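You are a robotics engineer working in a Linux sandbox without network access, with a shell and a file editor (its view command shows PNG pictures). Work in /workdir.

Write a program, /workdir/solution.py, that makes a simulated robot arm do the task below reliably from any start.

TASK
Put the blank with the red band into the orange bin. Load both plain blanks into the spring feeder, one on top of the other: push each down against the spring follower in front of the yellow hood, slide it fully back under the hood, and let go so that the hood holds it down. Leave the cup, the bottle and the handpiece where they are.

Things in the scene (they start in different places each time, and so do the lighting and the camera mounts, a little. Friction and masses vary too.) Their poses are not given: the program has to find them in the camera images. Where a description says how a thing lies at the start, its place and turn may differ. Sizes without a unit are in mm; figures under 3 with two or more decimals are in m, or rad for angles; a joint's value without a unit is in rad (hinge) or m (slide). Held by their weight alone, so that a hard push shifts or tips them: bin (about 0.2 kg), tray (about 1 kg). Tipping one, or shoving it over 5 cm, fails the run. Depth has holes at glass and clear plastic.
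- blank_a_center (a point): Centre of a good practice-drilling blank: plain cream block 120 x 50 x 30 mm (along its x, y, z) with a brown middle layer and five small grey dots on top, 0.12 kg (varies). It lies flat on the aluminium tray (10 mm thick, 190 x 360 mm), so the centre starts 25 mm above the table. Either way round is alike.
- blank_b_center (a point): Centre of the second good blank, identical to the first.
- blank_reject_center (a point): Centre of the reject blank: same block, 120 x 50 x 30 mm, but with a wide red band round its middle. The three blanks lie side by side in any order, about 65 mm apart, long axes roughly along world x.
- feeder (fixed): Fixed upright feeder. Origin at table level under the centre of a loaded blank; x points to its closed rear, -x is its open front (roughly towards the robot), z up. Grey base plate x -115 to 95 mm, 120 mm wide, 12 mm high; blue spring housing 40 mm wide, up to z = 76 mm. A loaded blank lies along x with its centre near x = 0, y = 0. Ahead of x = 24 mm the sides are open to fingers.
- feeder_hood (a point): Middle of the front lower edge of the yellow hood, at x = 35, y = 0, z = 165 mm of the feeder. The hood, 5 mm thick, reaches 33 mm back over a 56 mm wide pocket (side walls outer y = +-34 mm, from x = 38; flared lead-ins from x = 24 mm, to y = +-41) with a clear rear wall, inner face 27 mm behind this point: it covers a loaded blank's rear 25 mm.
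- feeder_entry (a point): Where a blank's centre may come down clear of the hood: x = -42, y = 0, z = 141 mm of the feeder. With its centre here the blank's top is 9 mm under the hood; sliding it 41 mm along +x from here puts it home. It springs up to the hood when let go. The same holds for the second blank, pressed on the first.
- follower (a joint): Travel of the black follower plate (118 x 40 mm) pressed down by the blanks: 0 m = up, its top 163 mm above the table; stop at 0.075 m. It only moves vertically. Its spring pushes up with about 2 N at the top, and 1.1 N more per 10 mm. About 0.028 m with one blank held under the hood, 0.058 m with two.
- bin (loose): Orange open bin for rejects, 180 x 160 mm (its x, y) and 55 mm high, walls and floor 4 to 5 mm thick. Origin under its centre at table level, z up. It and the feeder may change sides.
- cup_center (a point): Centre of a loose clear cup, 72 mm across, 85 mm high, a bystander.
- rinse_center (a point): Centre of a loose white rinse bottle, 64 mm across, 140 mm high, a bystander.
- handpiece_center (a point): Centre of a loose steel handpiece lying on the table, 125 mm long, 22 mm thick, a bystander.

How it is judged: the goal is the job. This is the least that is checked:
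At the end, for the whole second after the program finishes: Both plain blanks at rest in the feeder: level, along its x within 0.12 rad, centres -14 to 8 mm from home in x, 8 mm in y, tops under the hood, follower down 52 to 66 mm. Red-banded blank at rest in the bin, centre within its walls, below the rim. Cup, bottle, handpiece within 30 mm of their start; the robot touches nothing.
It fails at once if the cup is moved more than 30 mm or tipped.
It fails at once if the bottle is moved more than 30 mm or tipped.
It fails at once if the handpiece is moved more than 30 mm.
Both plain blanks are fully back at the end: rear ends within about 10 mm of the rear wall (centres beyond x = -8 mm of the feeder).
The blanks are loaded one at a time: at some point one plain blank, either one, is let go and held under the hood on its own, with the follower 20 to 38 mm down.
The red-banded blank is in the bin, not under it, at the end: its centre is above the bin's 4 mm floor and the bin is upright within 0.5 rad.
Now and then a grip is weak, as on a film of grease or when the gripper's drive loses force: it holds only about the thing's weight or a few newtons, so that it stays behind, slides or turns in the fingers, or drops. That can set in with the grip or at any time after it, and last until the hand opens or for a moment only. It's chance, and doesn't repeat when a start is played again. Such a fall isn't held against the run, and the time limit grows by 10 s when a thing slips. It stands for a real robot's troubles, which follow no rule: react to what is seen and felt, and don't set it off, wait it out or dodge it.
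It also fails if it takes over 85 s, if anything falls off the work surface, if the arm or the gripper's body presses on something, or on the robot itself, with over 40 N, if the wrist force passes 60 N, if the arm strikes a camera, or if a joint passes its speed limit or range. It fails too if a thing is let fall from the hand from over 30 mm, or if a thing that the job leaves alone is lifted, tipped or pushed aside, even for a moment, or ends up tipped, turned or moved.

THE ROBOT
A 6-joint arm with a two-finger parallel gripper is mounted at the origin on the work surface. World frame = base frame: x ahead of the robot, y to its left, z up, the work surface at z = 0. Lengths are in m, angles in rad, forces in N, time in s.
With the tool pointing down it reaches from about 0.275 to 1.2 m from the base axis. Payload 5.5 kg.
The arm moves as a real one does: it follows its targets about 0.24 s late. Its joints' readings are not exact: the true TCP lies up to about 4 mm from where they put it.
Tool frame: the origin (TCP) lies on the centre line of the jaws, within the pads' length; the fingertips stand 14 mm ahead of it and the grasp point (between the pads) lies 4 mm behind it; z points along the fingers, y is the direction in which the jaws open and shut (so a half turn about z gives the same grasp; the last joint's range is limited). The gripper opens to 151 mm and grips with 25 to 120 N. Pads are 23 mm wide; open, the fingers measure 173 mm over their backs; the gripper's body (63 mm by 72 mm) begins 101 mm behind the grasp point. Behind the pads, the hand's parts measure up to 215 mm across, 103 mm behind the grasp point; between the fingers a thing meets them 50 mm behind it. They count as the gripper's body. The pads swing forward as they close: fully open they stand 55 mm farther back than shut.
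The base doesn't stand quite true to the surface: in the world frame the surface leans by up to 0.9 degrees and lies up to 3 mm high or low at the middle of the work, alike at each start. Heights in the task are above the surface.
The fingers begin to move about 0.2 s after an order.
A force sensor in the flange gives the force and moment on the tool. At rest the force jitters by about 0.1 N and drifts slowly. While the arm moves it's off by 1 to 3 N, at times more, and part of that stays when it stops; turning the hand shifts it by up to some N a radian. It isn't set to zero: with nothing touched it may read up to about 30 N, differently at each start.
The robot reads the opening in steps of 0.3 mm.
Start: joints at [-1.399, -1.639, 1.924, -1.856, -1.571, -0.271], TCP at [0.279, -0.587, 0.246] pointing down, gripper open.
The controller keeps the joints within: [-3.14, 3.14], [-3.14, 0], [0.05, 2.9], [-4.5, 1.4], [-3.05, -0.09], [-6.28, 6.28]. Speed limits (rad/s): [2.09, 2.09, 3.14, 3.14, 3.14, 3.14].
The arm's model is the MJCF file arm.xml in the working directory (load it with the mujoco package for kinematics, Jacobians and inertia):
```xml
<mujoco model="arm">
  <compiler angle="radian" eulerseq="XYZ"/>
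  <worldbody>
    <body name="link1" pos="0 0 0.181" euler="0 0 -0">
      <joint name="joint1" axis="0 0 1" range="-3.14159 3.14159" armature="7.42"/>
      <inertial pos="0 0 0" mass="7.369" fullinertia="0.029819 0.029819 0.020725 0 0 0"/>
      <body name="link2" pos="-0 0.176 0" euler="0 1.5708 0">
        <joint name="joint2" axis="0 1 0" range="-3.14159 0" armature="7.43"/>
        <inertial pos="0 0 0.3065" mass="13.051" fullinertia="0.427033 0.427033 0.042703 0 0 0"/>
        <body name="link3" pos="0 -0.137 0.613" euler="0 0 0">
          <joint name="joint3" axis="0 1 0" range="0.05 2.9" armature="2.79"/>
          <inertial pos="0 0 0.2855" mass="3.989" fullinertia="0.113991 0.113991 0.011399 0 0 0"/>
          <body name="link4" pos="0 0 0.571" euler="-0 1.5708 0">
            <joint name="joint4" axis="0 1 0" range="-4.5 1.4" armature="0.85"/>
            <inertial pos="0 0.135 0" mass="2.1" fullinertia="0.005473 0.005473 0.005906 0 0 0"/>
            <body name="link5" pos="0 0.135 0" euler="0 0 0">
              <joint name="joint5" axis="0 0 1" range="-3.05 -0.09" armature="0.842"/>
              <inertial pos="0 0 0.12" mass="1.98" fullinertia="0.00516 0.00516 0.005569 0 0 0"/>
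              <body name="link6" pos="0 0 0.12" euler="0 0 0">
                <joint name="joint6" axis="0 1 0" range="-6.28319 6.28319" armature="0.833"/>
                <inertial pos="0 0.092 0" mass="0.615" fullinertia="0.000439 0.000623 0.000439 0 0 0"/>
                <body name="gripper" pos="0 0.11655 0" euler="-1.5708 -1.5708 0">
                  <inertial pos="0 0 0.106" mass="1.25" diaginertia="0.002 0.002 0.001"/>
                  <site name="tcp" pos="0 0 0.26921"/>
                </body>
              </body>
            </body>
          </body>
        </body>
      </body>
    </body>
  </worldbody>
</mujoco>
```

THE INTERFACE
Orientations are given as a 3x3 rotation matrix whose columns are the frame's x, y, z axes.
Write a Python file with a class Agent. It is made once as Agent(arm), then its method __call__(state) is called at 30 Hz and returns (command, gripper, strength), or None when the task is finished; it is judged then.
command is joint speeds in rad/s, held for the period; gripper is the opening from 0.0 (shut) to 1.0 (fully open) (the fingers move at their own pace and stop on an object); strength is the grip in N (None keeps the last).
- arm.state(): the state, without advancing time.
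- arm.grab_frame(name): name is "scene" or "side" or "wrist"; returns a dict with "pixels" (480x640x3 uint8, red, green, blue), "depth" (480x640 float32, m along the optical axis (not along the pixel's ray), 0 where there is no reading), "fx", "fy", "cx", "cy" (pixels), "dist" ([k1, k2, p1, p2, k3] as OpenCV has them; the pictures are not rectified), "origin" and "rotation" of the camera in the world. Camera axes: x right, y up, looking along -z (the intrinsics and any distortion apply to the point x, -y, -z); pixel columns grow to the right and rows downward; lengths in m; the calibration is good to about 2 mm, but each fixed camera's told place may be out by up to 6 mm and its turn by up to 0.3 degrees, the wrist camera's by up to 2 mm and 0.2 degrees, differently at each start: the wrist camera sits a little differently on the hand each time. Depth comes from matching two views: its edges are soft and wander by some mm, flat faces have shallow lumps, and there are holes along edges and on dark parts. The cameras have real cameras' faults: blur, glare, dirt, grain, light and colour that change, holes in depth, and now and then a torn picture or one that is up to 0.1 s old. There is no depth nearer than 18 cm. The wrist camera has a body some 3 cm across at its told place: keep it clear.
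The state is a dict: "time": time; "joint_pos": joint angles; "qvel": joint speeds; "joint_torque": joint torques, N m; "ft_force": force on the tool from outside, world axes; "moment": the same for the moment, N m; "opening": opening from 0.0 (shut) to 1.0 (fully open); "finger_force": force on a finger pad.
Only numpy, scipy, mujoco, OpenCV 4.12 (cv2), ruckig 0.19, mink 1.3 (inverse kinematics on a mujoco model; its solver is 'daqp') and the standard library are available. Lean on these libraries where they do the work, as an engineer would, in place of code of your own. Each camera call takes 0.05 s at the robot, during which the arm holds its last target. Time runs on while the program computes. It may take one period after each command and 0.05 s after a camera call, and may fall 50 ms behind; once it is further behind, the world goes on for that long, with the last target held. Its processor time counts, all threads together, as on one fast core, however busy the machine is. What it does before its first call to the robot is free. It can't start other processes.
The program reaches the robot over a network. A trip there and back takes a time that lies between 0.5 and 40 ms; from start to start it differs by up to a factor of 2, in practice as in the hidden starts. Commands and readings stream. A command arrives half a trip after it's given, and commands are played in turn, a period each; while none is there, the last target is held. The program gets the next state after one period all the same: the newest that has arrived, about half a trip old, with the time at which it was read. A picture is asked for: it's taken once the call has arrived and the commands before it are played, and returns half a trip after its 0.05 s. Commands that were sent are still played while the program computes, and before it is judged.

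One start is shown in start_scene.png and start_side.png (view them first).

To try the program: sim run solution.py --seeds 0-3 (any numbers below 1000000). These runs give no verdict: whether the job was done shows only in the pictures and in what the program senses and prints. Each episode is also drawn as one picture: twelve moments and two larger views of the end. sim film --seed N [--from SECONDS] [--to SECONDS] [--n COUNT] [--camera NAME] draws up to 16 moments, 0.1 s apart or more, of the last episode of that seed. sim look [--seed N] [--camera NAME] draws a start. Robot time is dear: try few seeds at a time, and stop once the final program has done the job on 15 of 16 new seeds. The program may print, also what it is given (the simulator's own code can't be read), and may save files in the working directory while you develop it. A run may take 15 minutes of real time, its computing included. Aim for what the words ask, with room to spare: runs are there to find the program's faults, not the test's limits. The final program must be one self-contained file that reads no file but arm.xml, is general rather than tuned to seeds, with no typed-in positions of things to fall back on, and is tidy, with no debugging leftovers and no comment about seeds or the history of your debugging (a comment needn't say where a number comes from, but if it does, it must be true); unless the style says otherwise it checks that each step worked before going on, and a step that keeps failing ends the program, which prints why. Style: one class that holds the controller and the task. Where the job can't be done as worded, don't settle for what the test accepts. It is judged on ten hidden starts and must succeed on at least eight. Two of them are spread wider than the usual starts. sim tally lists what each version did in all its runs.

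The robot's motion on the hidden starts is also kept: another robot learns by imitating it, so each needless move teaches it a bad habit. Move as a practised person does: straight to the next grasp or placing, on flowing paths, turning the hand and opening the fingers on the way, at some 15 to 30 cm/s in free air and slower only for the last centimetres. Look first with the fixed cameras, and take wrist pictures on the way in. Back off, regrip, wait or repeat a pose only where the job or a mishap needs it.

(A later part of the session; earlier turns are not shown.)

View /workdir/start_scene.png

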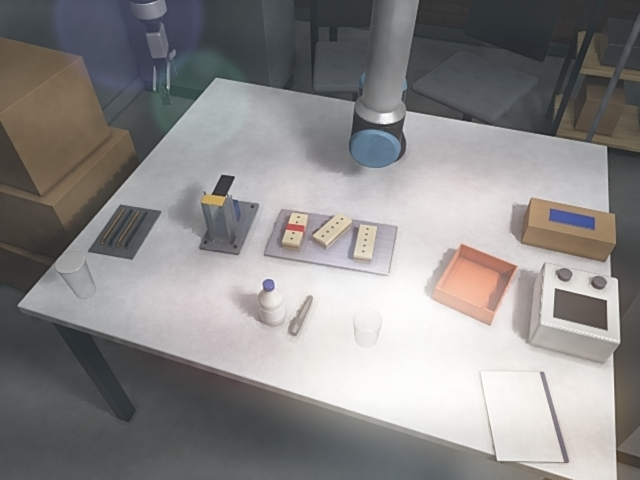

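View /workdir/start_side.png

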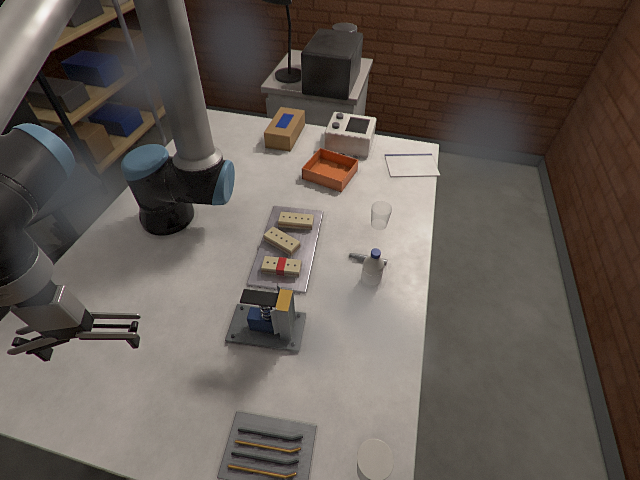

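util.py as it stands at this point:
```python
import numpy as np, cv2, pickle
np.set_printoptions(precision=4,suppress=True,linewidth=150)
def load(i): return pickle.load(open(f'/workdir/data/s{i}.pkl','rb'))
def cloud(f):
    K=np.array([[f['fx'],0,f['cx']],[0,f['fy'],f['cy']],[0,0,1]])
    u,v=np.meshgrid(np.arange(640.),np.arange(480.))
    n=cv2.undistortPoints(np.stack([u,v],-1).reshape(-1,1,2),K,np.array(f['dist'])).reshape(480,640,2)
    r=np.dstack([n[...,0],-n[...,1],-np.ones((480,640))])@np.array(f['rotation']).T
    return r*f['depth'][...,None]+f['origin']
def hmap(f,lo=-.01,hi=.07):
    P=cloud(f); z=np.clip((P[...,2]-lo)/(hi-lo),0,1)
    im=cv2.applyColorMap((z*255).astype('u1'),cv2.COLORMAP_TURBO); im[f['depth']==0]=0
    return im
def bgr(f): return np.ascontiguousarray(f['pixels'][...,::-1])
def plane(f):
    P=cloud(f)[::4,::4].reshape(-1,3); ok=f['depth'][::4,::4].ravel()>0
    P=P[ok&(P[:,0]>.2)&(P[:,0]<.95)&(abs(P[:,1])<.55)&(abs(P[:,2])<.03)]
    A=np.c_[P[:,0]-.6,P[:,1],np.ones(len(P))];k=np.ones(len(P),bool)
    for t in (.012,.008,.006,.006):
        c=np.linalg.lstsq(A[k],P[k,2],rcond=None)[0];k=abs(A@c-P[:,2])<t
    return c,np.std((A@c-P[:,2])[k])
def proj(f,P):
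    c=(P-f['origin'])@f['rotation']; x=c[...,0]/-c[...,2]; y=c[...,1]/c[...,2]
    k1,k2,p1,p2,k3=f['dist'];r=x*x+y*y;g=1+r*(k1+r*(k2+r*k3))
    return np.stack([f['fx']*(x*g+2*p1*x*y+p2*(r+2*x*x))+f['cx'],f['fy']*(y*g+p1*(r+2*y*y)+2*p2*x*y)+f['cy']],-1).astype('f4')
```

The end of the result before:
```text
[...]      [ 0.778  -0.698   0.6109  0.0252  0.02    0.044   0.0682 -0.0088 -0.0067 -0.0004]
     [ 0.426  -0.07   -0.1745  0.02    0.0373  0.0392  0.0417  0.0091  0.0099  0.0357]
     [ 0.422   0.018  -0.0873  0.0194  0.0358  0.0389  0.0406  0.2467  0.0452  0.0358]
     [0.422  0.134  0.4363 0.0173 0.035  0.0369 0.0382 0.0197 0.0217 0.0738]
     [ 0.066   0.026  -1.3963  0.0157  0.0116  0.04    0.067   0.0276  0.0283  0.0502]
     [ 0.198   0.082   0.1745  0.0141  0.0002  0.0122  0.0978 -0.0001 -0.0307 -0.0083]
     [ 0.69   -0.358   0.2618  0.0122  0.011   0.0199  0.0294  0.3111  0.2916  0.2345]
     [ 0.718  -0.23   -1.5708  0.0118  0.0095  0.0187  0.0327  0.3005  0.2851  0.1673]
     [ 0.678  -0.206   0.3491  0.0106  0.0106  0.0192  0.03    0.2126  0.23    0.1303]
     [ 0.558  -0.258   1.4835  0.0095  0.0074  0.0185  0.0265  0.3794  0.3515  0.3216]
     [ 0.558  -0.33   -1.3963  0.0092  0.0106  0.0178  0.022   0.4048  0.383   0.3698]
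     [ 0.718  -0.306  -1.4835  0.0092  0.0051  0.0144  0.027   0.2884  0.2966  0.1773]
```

```bash
cd /workdir; cat core.py > probe.py; cat >> probe.py <<'E'
    def snap(self,tag):
        f=self.arm.grab_frame('wrist'); s=self.arm.state()
        self.frames.append((tag,f,self.state,s))
    def run_to(self,t,every=None,tag=''):
        k=0
        while self.clock<t:
            self.log.append((self.clock,self.planned(self.clock),self.pose_of(self.state['joint_pos']),self.state,self.opening))
            k+=1
            if every and k%every==0: self.snap(tag)
            yield
    def task(self):
        import pickle,time
        self.frames=[];self.log=[]
        m,pl=self.height_map([self.arm.grab_frame(n) for n in ('scene','side')])
        F=self.find_feeder(m)[0];L=[l[0] for l in self.find_blanks(m) if l[2][2]-l[2][0]<.008 and l[3]<.1 and l[1]>.015]
        b=L[0];print(F,b)
        self.opening=.075
        t=self.stroke([b[0],b[1],.25,b[2],0],.3)
        t=self.stroke([b[0],b[1],.08,b[2],0],.2,t-.5)
        yield from self.run_to(t-1.5)
        yield from self.run_to(t+.6,6,'appr')
        for _ in range(3): self.snap('still'); yield
        t=self.stroke([b[0],b[1],.030,b[2],0],.1)
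        yield from self.run_to(t+.4); self.snap('low')
        self.opening=0
        yield from self.run_to(self.clock+1.2); self.snap('closed')
        t=self.stroke([b[0],b[1],.225,b[2],0],.25)
        e=F[:2]-.044*np.array([np.cos(F[2]),np.sin(F[2])])
        t=self.stroke([*e,.225,F[2],0],.25,t-.2)
        yield from self.run_to(t+.6,10,'carry')
        self.snap('hover')
        t=self.stroke([*e,.147,F[2],0],.06)
        yield from self.run_to(t+.6,12,'press')
        self.snap('pressed')
        t=self.stroke([*e,.183,F[2],0],.06)
        yield from self.run_to(t+.4)
        self.opening=.08
        yield from self.run_to(self.clock+.8)
        t=self.stroke([*e,.26,F[2],0],.2)
        yield from self.run_to(t+.4);self.snap('left')
        fn=f'/workdir/data/p{time.time_ns()}.pkl';print(fn)
        pickle.dump(dict(F=F,b=b,L=L,frames=self.frames,log=self.log),open(fn,'wb'))
E
time sim run probe.py --seeds 5-6
```

```text
seed 5: ran (18.61 s, 0.68 s of it while the program computed)
  peaks (forces smoothed over 0.04 s; joint_speed as a share of its limit): {'wrist_N': 15.49, 'joint_speed': 0.28}
  printed:
    [ 0.566 -0.318  0.   ] [ 0.49       -0.09       -0.34906585]
    /workdir/data/p1799217602513867553.pkl
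seed 6: stopped at 19.34 s: the program stopped with an error, or used up its computing time (19.34 s, 0.54 s of it while the program computed)
  peaks (forces smoothed over 0.04 s; joint_speed as a share of its limit): {'wrist_N': 16.28, 'joint_speed': 0.3}
  printed:
    Traceback (most recent call last):
      File "/workdir/probe.py", line 36, in __call__
        next(self.script)
        ~~~~^^^^^^^^^^^^^
      File "/workdir/probe.py", line 241, in task
        pickle.dump(dict(F=F,b=b,L=L,frames=self.frames,log=self.log),open(fn,'wb'))
        ~~~~~~~~~~~^^^^^^^^^^^^^^^^^^^^^^^^^^^^^^^^^^^^^^^^^^^^^^^^^^^^^^^^^^^^^^^^^
    OSError: [Errno 27] File too large
    [ 0.394      -0.29        0.08726646] [0.574      0.094      0.08726646]
    /workdir/data/p1799217608285405204.pkl
seed 5 drawn, picture: /workdir/pics/film_14_5.png
seed 6 drawn, picture: /workdir/pics/film_14_6.png
2 run

real	0m38.188s
user	0m0.030s
sys	0m0.004s
```

```bash
cd /workdir; ls -la data/p*; mv data/p1799217602513867553.pkl data/p5.pkl; rm data/p17*; python -c "
from util import *
d=pickle.load(open('data/p5.pkl','rb'))
ims=[]
for k,(t,f,s0,s1) in enumerate(d['frames']):
    im=bgr(f);cv2.putText(im,f'{k} {t} {s0[\"time\"]:.2f}',(5,30),0,1,(0,255,0),2);ims.append(im);print(k,t,s0['time'],s1['time'],f['origin'])
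ims+=[ims[0]*0]*(-len(ims)%6)
cv2.imwrite('m.png',cv2.resize(np.vstack([np.hstack(ims[i:i+6]) for i in range(0,len(ims),6)]),None,fx=.5,fy=.5,interpolation=cv2.INTER_AREA))
for c,p,a,s,o in d['log'][::4]: print(f'{c:.2f} {s[\"time\"]:.2f}',p[:4],((a-p)[:3]*1000).round(1),s['ft_force'].round(1),round(s['opening']*151,1),round(s['finger_force'],1),o)
"
```

View /workdir/m.png

View /workdir/pics/film_14_5.png

```text
-rw-r--r-- 1 agent agent 66923620 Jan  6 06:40 data/p1799217602513867553.pkl
-rw-r--r-- 1 agent agent 67108864 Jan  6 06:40 data/p1799217608285405204.pkl
0 appr 2.3667 2.4333 [ 0.4861 -0.3056  0.4569]
1 appr 2.6333 2.7 [ 0.5166 -0.2365  0.4573]
2 appr 2.9 2.9667 [ 0.5399 -0.1829  0.4558]
3 appr 3.1667 3.2333 [ 0.56   -0.1353  0.4319]
4 appr 3.4333 3.5 [ 0.5649 -0.1234  0.3949]
5 appr 3.7 3.7667 [ 0.5656 -0.1217  0.3552]
6 appr 3.9667 4.0333 [ 0.5656 -0.1215  0.3164]
7 appr 4.2333 4.2917 [ 0.5652 -0.1212  0.2935]
8 appr 4.4917 4.5583 [ 0.5652 -0.1212  0.2888]
9 appr 4.7583 4.825 [ 0.5652 -0.1212  0.2881]
10 still 4.9583 5.025 [ 0.5652 -0.1212  0.2881]
11 still 5.0583 5.125 [ 0.5652 -0.1212  0.2881]
12 still 5.1583 5.225 [ 0.5652 -0.1212  0.2881]
13 low 6.425 6.4917 [ 0.5652 -0.1212  0.2386]
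14 closed 7.725 7.7917 [ 0.5655 -0.1214  0.2387]
15 carry 8.0917 8.1583 [ 0.565  -0.1211  0.241 ]
16 carry 8.4917 8.5583 [ 0.5655 -0.1214  0.2758]
17 carry 8.8917 8.9583 [ 0.5661 -0.1217  0.3716]
18 carry 9.2917 9.3583 [ 0.5661 -0.1242  0.4262]
19 carry 9.6917 9.7583 [ 0.5756 -0.1681  0.4328]
20 carry 10.0917 10.1583 [ 0.5895 -0.2386  0.4332]
21 carry 10.4917 10.5583 [ 0.6006 -0.3031  0.4331]
22 carry 10.8917 10.9583 [ 0.6031 -0.3206  0.4329]
23 hover 11.2917 11.3583 [ 0.6033 -0.3215  0.4329]
24 press 11.725 11.7917 [ 0.6033 -0.3216  0.4283]
25 press 12.1917 12.2583 [ 0.6033 -0.3216  0.4064]
26 press 12.6583 12.725 [ 0.6034 -0.3216  0.3827]
27 press 13.125 13.1917 [ 0.6034 -0.3216  0.3604]
28 press 13.5917 13.6583 [ 0.6034 -0.3216  0.3555]
29 pressed 13.825 13.8917 [ 0.6034 -0.3216  0.3554]
30 left 17.125 17.1917 [ 0.6033 -0.3216  0.4674]
0.00 0.00 [ 0.2785 -0.5873  0.246  -1.128 ] [0. 0. 0.] [  3.8 -19.6  -3.8] 150.9 0.0 0.075
0.13 0.83 [ 0.2794 -0.5851  0.246  -1.1246] [-0.9 -2.2 -0. ] [  4.  -19.6  -3.7] 150.9 0.0 0.075
0.27 0.97 [ 0.2855 -0.5708  0.2461 -1.1021] [ -6.5 -15.4  -0.1] [  2.9 -20.3  -3.4] 146.5 0.0 0.075
0.40 1.10 [ 0.2982 -0.541   0.2464 -1.0555] [-16.  -37.7  -0.3] [  2.8 -22.   -2.7] 129.6 0.0 0.075
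0.53 1.23 [ 0.3137 -0.5045  0.2467 -0.9983] [-23.3 -55.6  -0.4] [  1.3 -21.   -3.3] 106.7 0.0 0.075
0.67 1.37 [ 0.3294 -0.4677  0.247  -0.9406] [-26.4 -63.9  -0.2] [  3.9 -21.   -4.7] 80.6 0.0 0.075
0.80 1.50 [ 0.345  -0.4309  0.2473 -0.883 ] [-27.3 -67.1  -0.1] [  2.3 -21.3  -3.7] 75.1 0.0 0.075
0.93 1.63 [ 0.3607 -0.3941  0.2476 -0.8253] [-27.5 -68.2  -0. ] [  3.3 -18.6  -4.8] 75.1 0.0 0.075
1.07 1.77 [ 0.3763 -0.3573  0.2479 -0.7677] [-27.5 -68.7  -0.1] [  3.2 -21.7  -2.6] 75.1 0.0 0.075
1.20 1.90 [ 0.392  -0.3205  0.2482 -0.71  ] [-27.5 -68.8  -0.1] [  3.4 -20.7  -3.6] 75.1 0.0 0.075
1.33 2.03 [ 0.4076 -0.2837  0.2484 -0.6524] [-27.4 -69.   -0.1] [  4.6 -20.4  -2.8] 75.1 0.0 0.075
1.47 2.17 [ 0.4233 -0.2468  0.2487 -0.5947] [-27.4 -69.   -0.3] [  3.1 -20.4  -3.3] 75.1 0.0 0.075
1.60 2.30 [ 0.439  -0.21    0.249  -0.5371] [-27.3 -69.1  -0.4] [  2.7 -21.8  -3.6] 75.1 0.0 0.075
1.73 2.50 [ 0.4546 -0.1732  0.2493 -0.4794] [-20.5 -52.5  -0.3] [  3.2 -19.9  -2.9] 75.1 0.0 0.075
1.87 2.63 [ 0.4702 -0.1367  0.2487 -0.4222] [-24.3 -60.7   0.5] [  1.8 -21.   -2.8] 75.1 0.0 0.075
2.00 2.83 [ 0.4829 -0.1068  0.2377 -0.3754] [-19.2 -48.1  11. ] [  2.8 -21.7  -3.2] 75.1 0.0 0.075
2.13 3.03 [ 0.489  -0.0923  0.2136 -0.3526] [-10.3 -26.8  25. ] [  3.7 -21.   -3.7] 75.1 0.0 0.075
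2.27 3.17 [ 0.49   -0.09    0.187  -0.3491] [ -5.1 -14.1  39. ] [  2.6 -21.4  -2.2] 75.1 0.0 0.075
2.40 3.37 [ 0.49   -0.09    0.1603 -0.3491] [-1.  -3.6 38.3] [  2.7 -20.3  -2.4] 75.1 0.0 0.075
2.53 3.57 [ 0.49   -0.09    0.1336 -0.3491] [ 0.1 -1.  34.7] [  2.8 -21.3  -4.2] 75.1 0.0 0.075
2.67 3.70 [ 0.49   -0.09    0.1071 -0.3491] [ 0.4 -0.6 42.6] [  2.9 -20.5  -3. ] 75.1 0.0 0.075
2.80 3.90 [ 0.49   -0.09    0.0863 -0.3491] [ 0.4 -0.3 33.2] [  2.5 -20.5  -4.7] 75.1 0.0 0.075
2.93 4.10 [ 0.49   -0.09    0.0801 -0.3491] [ 0.2 -0.2 14.8] [  2.2 -21.2  -3.8] 75.1 0.0 0.075
3.07 4.23 [ 0.49   -0.09    0.08   -0.3491] [-0.  -0.   6.1] [  2.3 -21.4  -3.8] 75.1 0.0 0.075
3.20 4.42 [ 0.49   -0.09    0.08   -0.3491] [-0.   0.   1.4] [  3.4 -21.4  -3.2] 75.1 0.0 0.075
3.33 4.62 [ 0.49   -0.09    0.08   -0.3491] [-0.   0.   0.3] [  3.  -21.   -3.2] 75.1 0.0 0.075
3.47 4.76 [ 0.49   -0.09    0.08   -0.3491] [-0.   0.   0.1] [  3.  -21.2  -3. ] 75.1 0.0 0.075
3.70 5.26 [ 0.49   -0.09    0.08   -0.3491] [-0. -0.  0.] [  3.  -21.5  -3.2] 75.1 0.0 0.075
3.83 5.39 [ 0.49   -0.09    0.0776 -0.3491] [ 0.  -0.   2.4] [  2.9 -20.9  -3.2] 75.1 0.0 0.075
3.97 5.53 [ 0.49   -0.09    0.0662 -0.3491] [ 0.1 -0.1 12.6] [  2.8 -21.4  -2.9] 75.1 0.0 0.075
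4.10 5.66 [ 0.49   -0.09    0.0529 -0.3491] [ 0.2 -0.1 19.9] [  2.2 -21.7  -3.5] 75.1 0.0 0.075
4.23 5.79 [ 0.49   -0.09    0.0396 -0.3491] [ 0.2 -0.1 23. ] [  2.5 -21.6  -2.9] 75.1 0.0 0.075
4.37 5.92 [ 0.49   -0.09    0.0308 -0.3491] [ 0.2 -0.1 19.7] [  2.2 -21.4  -3.5] 75.1 0.0 0.075
4.50 6.06 [ 0.49   -0.09    0.03   -0.3491] [ 0.  -0.   9.7] [  3.2 -21.4  -4.2] 75.1 0.0 0.075
4.63 6.19 [ 0.49   -0.09    0.03   -0.3491] [-0.1  0.   3.8] [  2.2 -21.8  -3.8] 75.1 0.0 0.075
4.77 6.33 [ 0.49   -0.09    0.03   -0.3491] [-0.   0.   1.3] [  2.  -20.9  -3.6] 75.1 0.0 0.075
4.90 6.53 [ 0.49   -0.09    0.03   -0.3491] [-0.   0.   0.3] [  2.4 -20.8  -3.6] 75.1 0.0 0
5.03 6.66 [ 0.49   -0.09    0.03   -0.3491] [-0.   0.   0.1] [  2.8 -21.1  -3.6] 75.1 0.0 0
5.17 6.79 [ 0.49   -0.09    0.03   -0.3491] [0. 0. 0.] [  3.4 -20.7  -3.8] 63.4 0.1 0
5.30 6.92 [ 0.49   -0.09    0.03   -0.3491] [ 0.6 -0.4  0.6] [  1.3 -20.5   2.2] 47.8 62.8 0
5.43 7.06 [ 0.49   -0.09    0.03   -0.3491] [ 0.6 -0.3  0.6] [  1.2 -20.5   5.6] 47.8 63.1 0
5.57 7.19 [ 0.49   -0.09    0.03   -0.3491] [ 0.6 -0.3  0.6] [  1.5 -20.4   6.1] 47.8 63.1 0
5.70 7.33 [ 0.49   -0.09    0.03   -0.3491] [ 0.6 -0.3  0.6] [  1.4 -20.4   6.2] 47.8 63.1 0
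5.83 7.46 [ 0.49   -0.09    0.03   -0.3491] [ 0.6 -0.3  0.6] [  1.2 -20.5   5.8] 47.8 63.1 0
5.97 7.59 [ 0.49   -0.09    0.03   -0.3491] [ 0.6 -0.3  0.6] [  1.2 -20.5   6. ] 47.8 63.1 0
6.10 7.72 [ 0.49   -0.09    0.03   -0.3491] [ 0.6 -0.3  0.6] [  0.9 -20.6   5.6] 47.8 63.1 0
6.23 7.92 [ 0.49   -0.09    0.0324 -0.3491] [ 0.6 -0.3 -1.8] [  2.2 -21.    3.9] 47.8 63.1 0
6.37 8.06 [ 0.49   -0.09    0.048  -0.3491] [ -0.1   0.  -16.7] [  2.7 -20.5  -6. ] 47.8 62.4 0
6.50 8.26 [ 0.49   -0.09    0.0779 -0.3491] [ -0.1   0.  -33.8] [  3.  -20.2  -6.4] 47.8 62.4 0
6.63 8.39 [ 0.49   -0.09    0.1112 -0.3491] [ -0.1   0.  -50.7] [  3.  -21.3  -7.6] 47.8 62.4 0
6.77 8.59 [ 0.49   -0.09    0.1446 -0.3491] [  0.8  -0.5 -43.8] [  3.  -19.7  -4.4] 47.8 62.4 0
6.90 8.72 [ 0.49   -0.09    0.1779 -0.3491] [  0.8  -0.4 -52.5] [  4.  -21.2  -6.8] 47.8 62.4 0
7.03 8.86 [ 0.49   -0.09    0.2076 -0.3491] [  0.7  -0.4 -55.1] [  2.4 -21.3  -6.2] 47.8 62.4 0
7.17 9.06 [ 0.49   -0.0903  0.2228 -0.3485] [  1.   -0.2 -29.9] [  2.4 -21.1  -4.4] 47.8 62.4 0
7.30 9.19 [ 0.4912 -0.0983  0.225  -0.3364] [ -0.6   7.6 -15.4] [  2.7 -21.   -4.3] 47.8 62.4 0
7.43 9.39 [ 0.4945 -0.1223  0.225  -0.2996] [-3.  23.  -3.7] [  2.4 -20.9  -5.3] 47.8 62.4 0
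7.57 9.53 [ 0.4991 -0.1548  0.225  -0.2499] [-5.9 43.1 -1.4] [  2.1 -20.1  -5.6] 47.8 62.4 0
7.70 9.66 [ 0.5037 -0.1878  0.225  -0.1993] [-7.2 54.7 -0.5] [  2.3 -21.1  -4.1] 47.8 62.4 0
7.83 9.86 [ 0.5084 -0.2208  0.225  -0.1488] [-6.  47.4 -0. ] [  2.7 -21.3  -4.6] 47.8 62.4 0
7.97 9.99 [ 0.513  -0.2538  0.225  -0.0983] [-7.2 55.6  0. ] [  2.4 -21.   -5.2] 47.8 62.4 0
8.10 10.19 [ 0.5175 -0.2863  0.225  -0.0486] [-5.3 43.9  0.2] [  2.9 -22.3  -5.1] 47.8 62.4 0
8.23 10.32 [ 0.5209 -0.31    0.225  -0.0122] [-5.4 43.   0.1] [  2.2 -20.8  -4.6] 47.8 62.4 0
8.37 10.46 [ 0.522  -0.3177  0.225  -0.0005] [-3.4 27.9  0.1] [  1.9 -21.6  -5.4] 47.8 62.4 0
8.50 10.66 [ 0.522 -0.318  0.225  0.   ] [-0.9  7.6 -0. ] [  2.3 -22.6  -5.7] 47.8 62.4 0
8.63 10.79 [ 0.522 -0.318  0.225  0.   ] [-0.4  2.9 -0.1] [  2.6 -22.   -5.1] 47.8 62.4 0
8.77 10.99 [ 0.522 -0.318  0.225  0.   ] [-0.1  0.7 -0.2] [  2.2 -22.1  -4.9] 47.8 62.4 0
8.90 11.12 [ 0.522 -0.318  0.225  0.   ] [-0.1  0.3 -0.1] [  2.2 -21.8  -5.3] 47.8 62.4 0
9.03 11.26 [ 0.522 -0.318  0.225  0.   ] [-0.1  0.2 -0.1] [  2.3 -21.7  -5.1] 47.8 62.4 0
9.17 11.46 [ 0.522 -0.318  0.224  0.   ] [-0.1  0.1  0.9] [  2.2 -21.6  -5.2] 47.8 62.4 0
9.30 11.59 [ 0.522 -0.318  0.217  0.   ] [-0.   0.   7.3] [  2.6 -21.4  -4.4] 47.8 62.4 0
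9.43 11.72 [ 0.522 -0.318  0.209  0.   ] [ 0.   0.  11.9] [  1.8 -21.9  -4.6] 47.8 62.4 0
9.57 11.93 [ 0.522 -0.318  0.201  0.   ] [-0.1  0.1 11.4] [  2.6 -22.   -4.8] 47.8 62.4 0
9.70 12.06 [ 0.522 -0.318  0.193  0.   ] [-0.   0.  13.5] [  2.5 -21.7  -4.9] 47.8 62.4 0
9.83 12.19 [ 0.522 -0.318  0.185  0.   ] [-0.   0.  14.3] [  2.7 -22.1  -4.4] 47.8 62.4 0
9.97 12.39 [ 0.522 -0.318  0.177  0.   ] [-0.1  0.1 12. ] [  2.7 -22.6  -4.6] 47.8 62.4 0
10.10 12.53 [ 0.522 -0.318  0.169  0.   ] [-0.   0.  13.6] [  1.4 -21.9  -2.3] 47.8 62.7 0
10.23 12.66 [ 0.522 -0.318  0.161  0.   ] [ 0.1 -0.1 14.6] [  1.6 -21.7  -0.7] 47.8 62.7 0
10.37 12.86 [ 0.522 -0.318  0.153  0.   ] [ 0.1 -0.1 12.3] [  1.4 -20.9  -0.2] 47.8 62.7 0
10.50 12.99 [ 0.522  -0.318   0.1473  0.    ] [ 0.2 -0.1 11.7] [  0.7 -20.6   0.7] 47.8 62.9 0
10.63 13.12 [ 0.522 -0.318  0.147  0.   ] [ 0.2 -0.1  5.9] [  1.6 -20.6  -0.1] 47.8 62.9 0
10.77 13.32 [ 0.522 -0.318  0.147  0.   ] [ 0.2 -0.1  1.6] [  2.3 -20.9   0.6] 47.8 62.9 0
10.90 13.46 [ 0.522 -0.318  0.147  0.   ] [ 0.2 -0.1  0.8] [  2.  -20.9   1.4] 47.8 62.9 0
11.03 13.59 [ 0.522 -0.318  0.147  0.   ] [ 0.2 -0.1  0.5] [  1.5 -20.5   1.3] 47.8 62.9 0
11.17 13.79 [ 0.522 -0.318  0.147  0.   ] [ 0.2 -0.1  0.3] [  1.5 -21.1   0.7] 47.8 62.9 0
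11.30 13.99 [ 0.522 -0.318  0.148  0.   ] [ 0.2 -0.1 -0.7] [  1.8 -20.5   1. ] 47.8 62.9 0
11.43 14.12 [ 0.522 -0.318  0.155  0.   ] [ 0.1 -0.  -7.1] [  1.5 -20.7   0.3] 47.8 62.9 0
11.57 14.26 [ 0.522 -0.318  0.163  0.   ] [  0.1  -0.  -11.7] [  2.3 -20.9  -1.1] 47.8 62.9 0
11.70 14.39 [ 0.522 -0.318  0.171  0.   ] [  0.1  -0.1 -13.6] [  2.1 -21.5  -1.7] 47.8 62.8 0
11.83 14.53 [ 0.522 -0.318  0.179  0.   ] [  0.1  -0.1 -14.4] [  1.7 -21.4  -1.5] 47.8 62.7 0
11.97 14.66 [ 0.522 -0.318  0.183  0.   ] [  0.1  -0.1 -10.7] [  1.7 -21.6  -2.3] 47.8 62.7 0
12.10 14.79 [ 0.522 -0.318  0.183  0.   ] [ 0.1 -0.1 -4.7] [  1.  -22.5  -2.6] 47.8 62.7 0
12.23 14.93 [ 0.522 -0.318  0.183  0.   ] [ 0.1 -0.1 -1.7] [  1.8 -22.7  -2.6] 47.8 62.6 0
12.37 15.06 [ 0.522 -0.318  0.183  0.   ] [ 0.1 -0.1 -0.5] [  1.4 -22.4  -3. ] 47.8 62.6 0
12.50 15.19 [ 0.522 -0.318  0.183  0.   ] [ 0.1 -0.1 -0.1] [  1.5 -22.6  -2.7] 47.8 62.6 0.08
12.63 15.32 [ 0.522 -0.318  0.183  0.   ] [ 0.1 -0.1  0.1] [  1.9 -22.7  -3.1] 47.8 62.6 0.08
12.77 15.46 [ 0.522 -0.318  0.183  0.   ] [-0. -0. -0.] [  1.7 -22.2  -3.8] 64.6 0.0 0.08
12.90 15.59 [ 0.522 -0.318  0.183  0.   ] [ 0. -0. -0.] [  1.9 -22.5  -4.1] 79.9 0.0 0.08
13.03 15.72 [ 0.522 -0.318  0.183  0.   ] [-0. -0. -0.] [  1.7 -22.2  -3.9] 79.9 0.0 0.08
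13.17 15.86 [ 0.522 -0.318  0.183  0.   ] [-0. -0. -0.] [  2.1 -22.3  -4.2] 79.9 0.0 0.08
13.30 15.99 [ 0.522 -0.318  0.183  0.   ] [-0. -0. -0.] [  1.6 -22.2  -3.9] 79.9 0.0 0.08
13.43 16.12 [ 0.522  -0.318   0.1876  0.    ] [-0.   0.  -4.6] [  1.8 -21.9  -3.8] 79.9 0.0 0.08
13.57 16.26 [ 0.522  -0.318   0.2066  0.    ] [ -0.1   0.1 -21.4] [  2.5 -22.4  -5.4] 79.9 0.0 0.08
13.70 16.39 [ 0.522  -0.318   0.2329  0.    ] [ -0.1   0.1 -37.6] [  2.6 -22.2  -5.3] 79.9 0.0 0.08
13.83 16.52 [ 0.522  -0.318   0.2537  0.    ] [  0.1  -0.1 -39.5] [  2.1 -22.   -4.4] 79.9 0.0 0.08
13.97 16.66 [ 0.522  -0.318   0.2599  0.    ] [  0.4  -0.4 -24.7] [  1.5 -22.3  -3.2] 79.9 0.0 0.08
14.10 16.79 [ 0.522 -0.318  0.26   0.   ] [  0.4  -0.4 -10.4] [  1.6 -22.5  -2.1] 79.9 0.0 0.08
14.23 16.93 [ 0.522 -0.318  0.26   0.   ] [ 0.2 -0.2 -3.8] [  2.5 -22.1  -3.5] 79.9 0.0 0.08
14.37 17.06 [ 0.522 -0.318  0.26   0.   ] [ 0.1 -0.1 -1.4] [  2.1 -22.3  -4. ] 79.9 0.0 0.08
```

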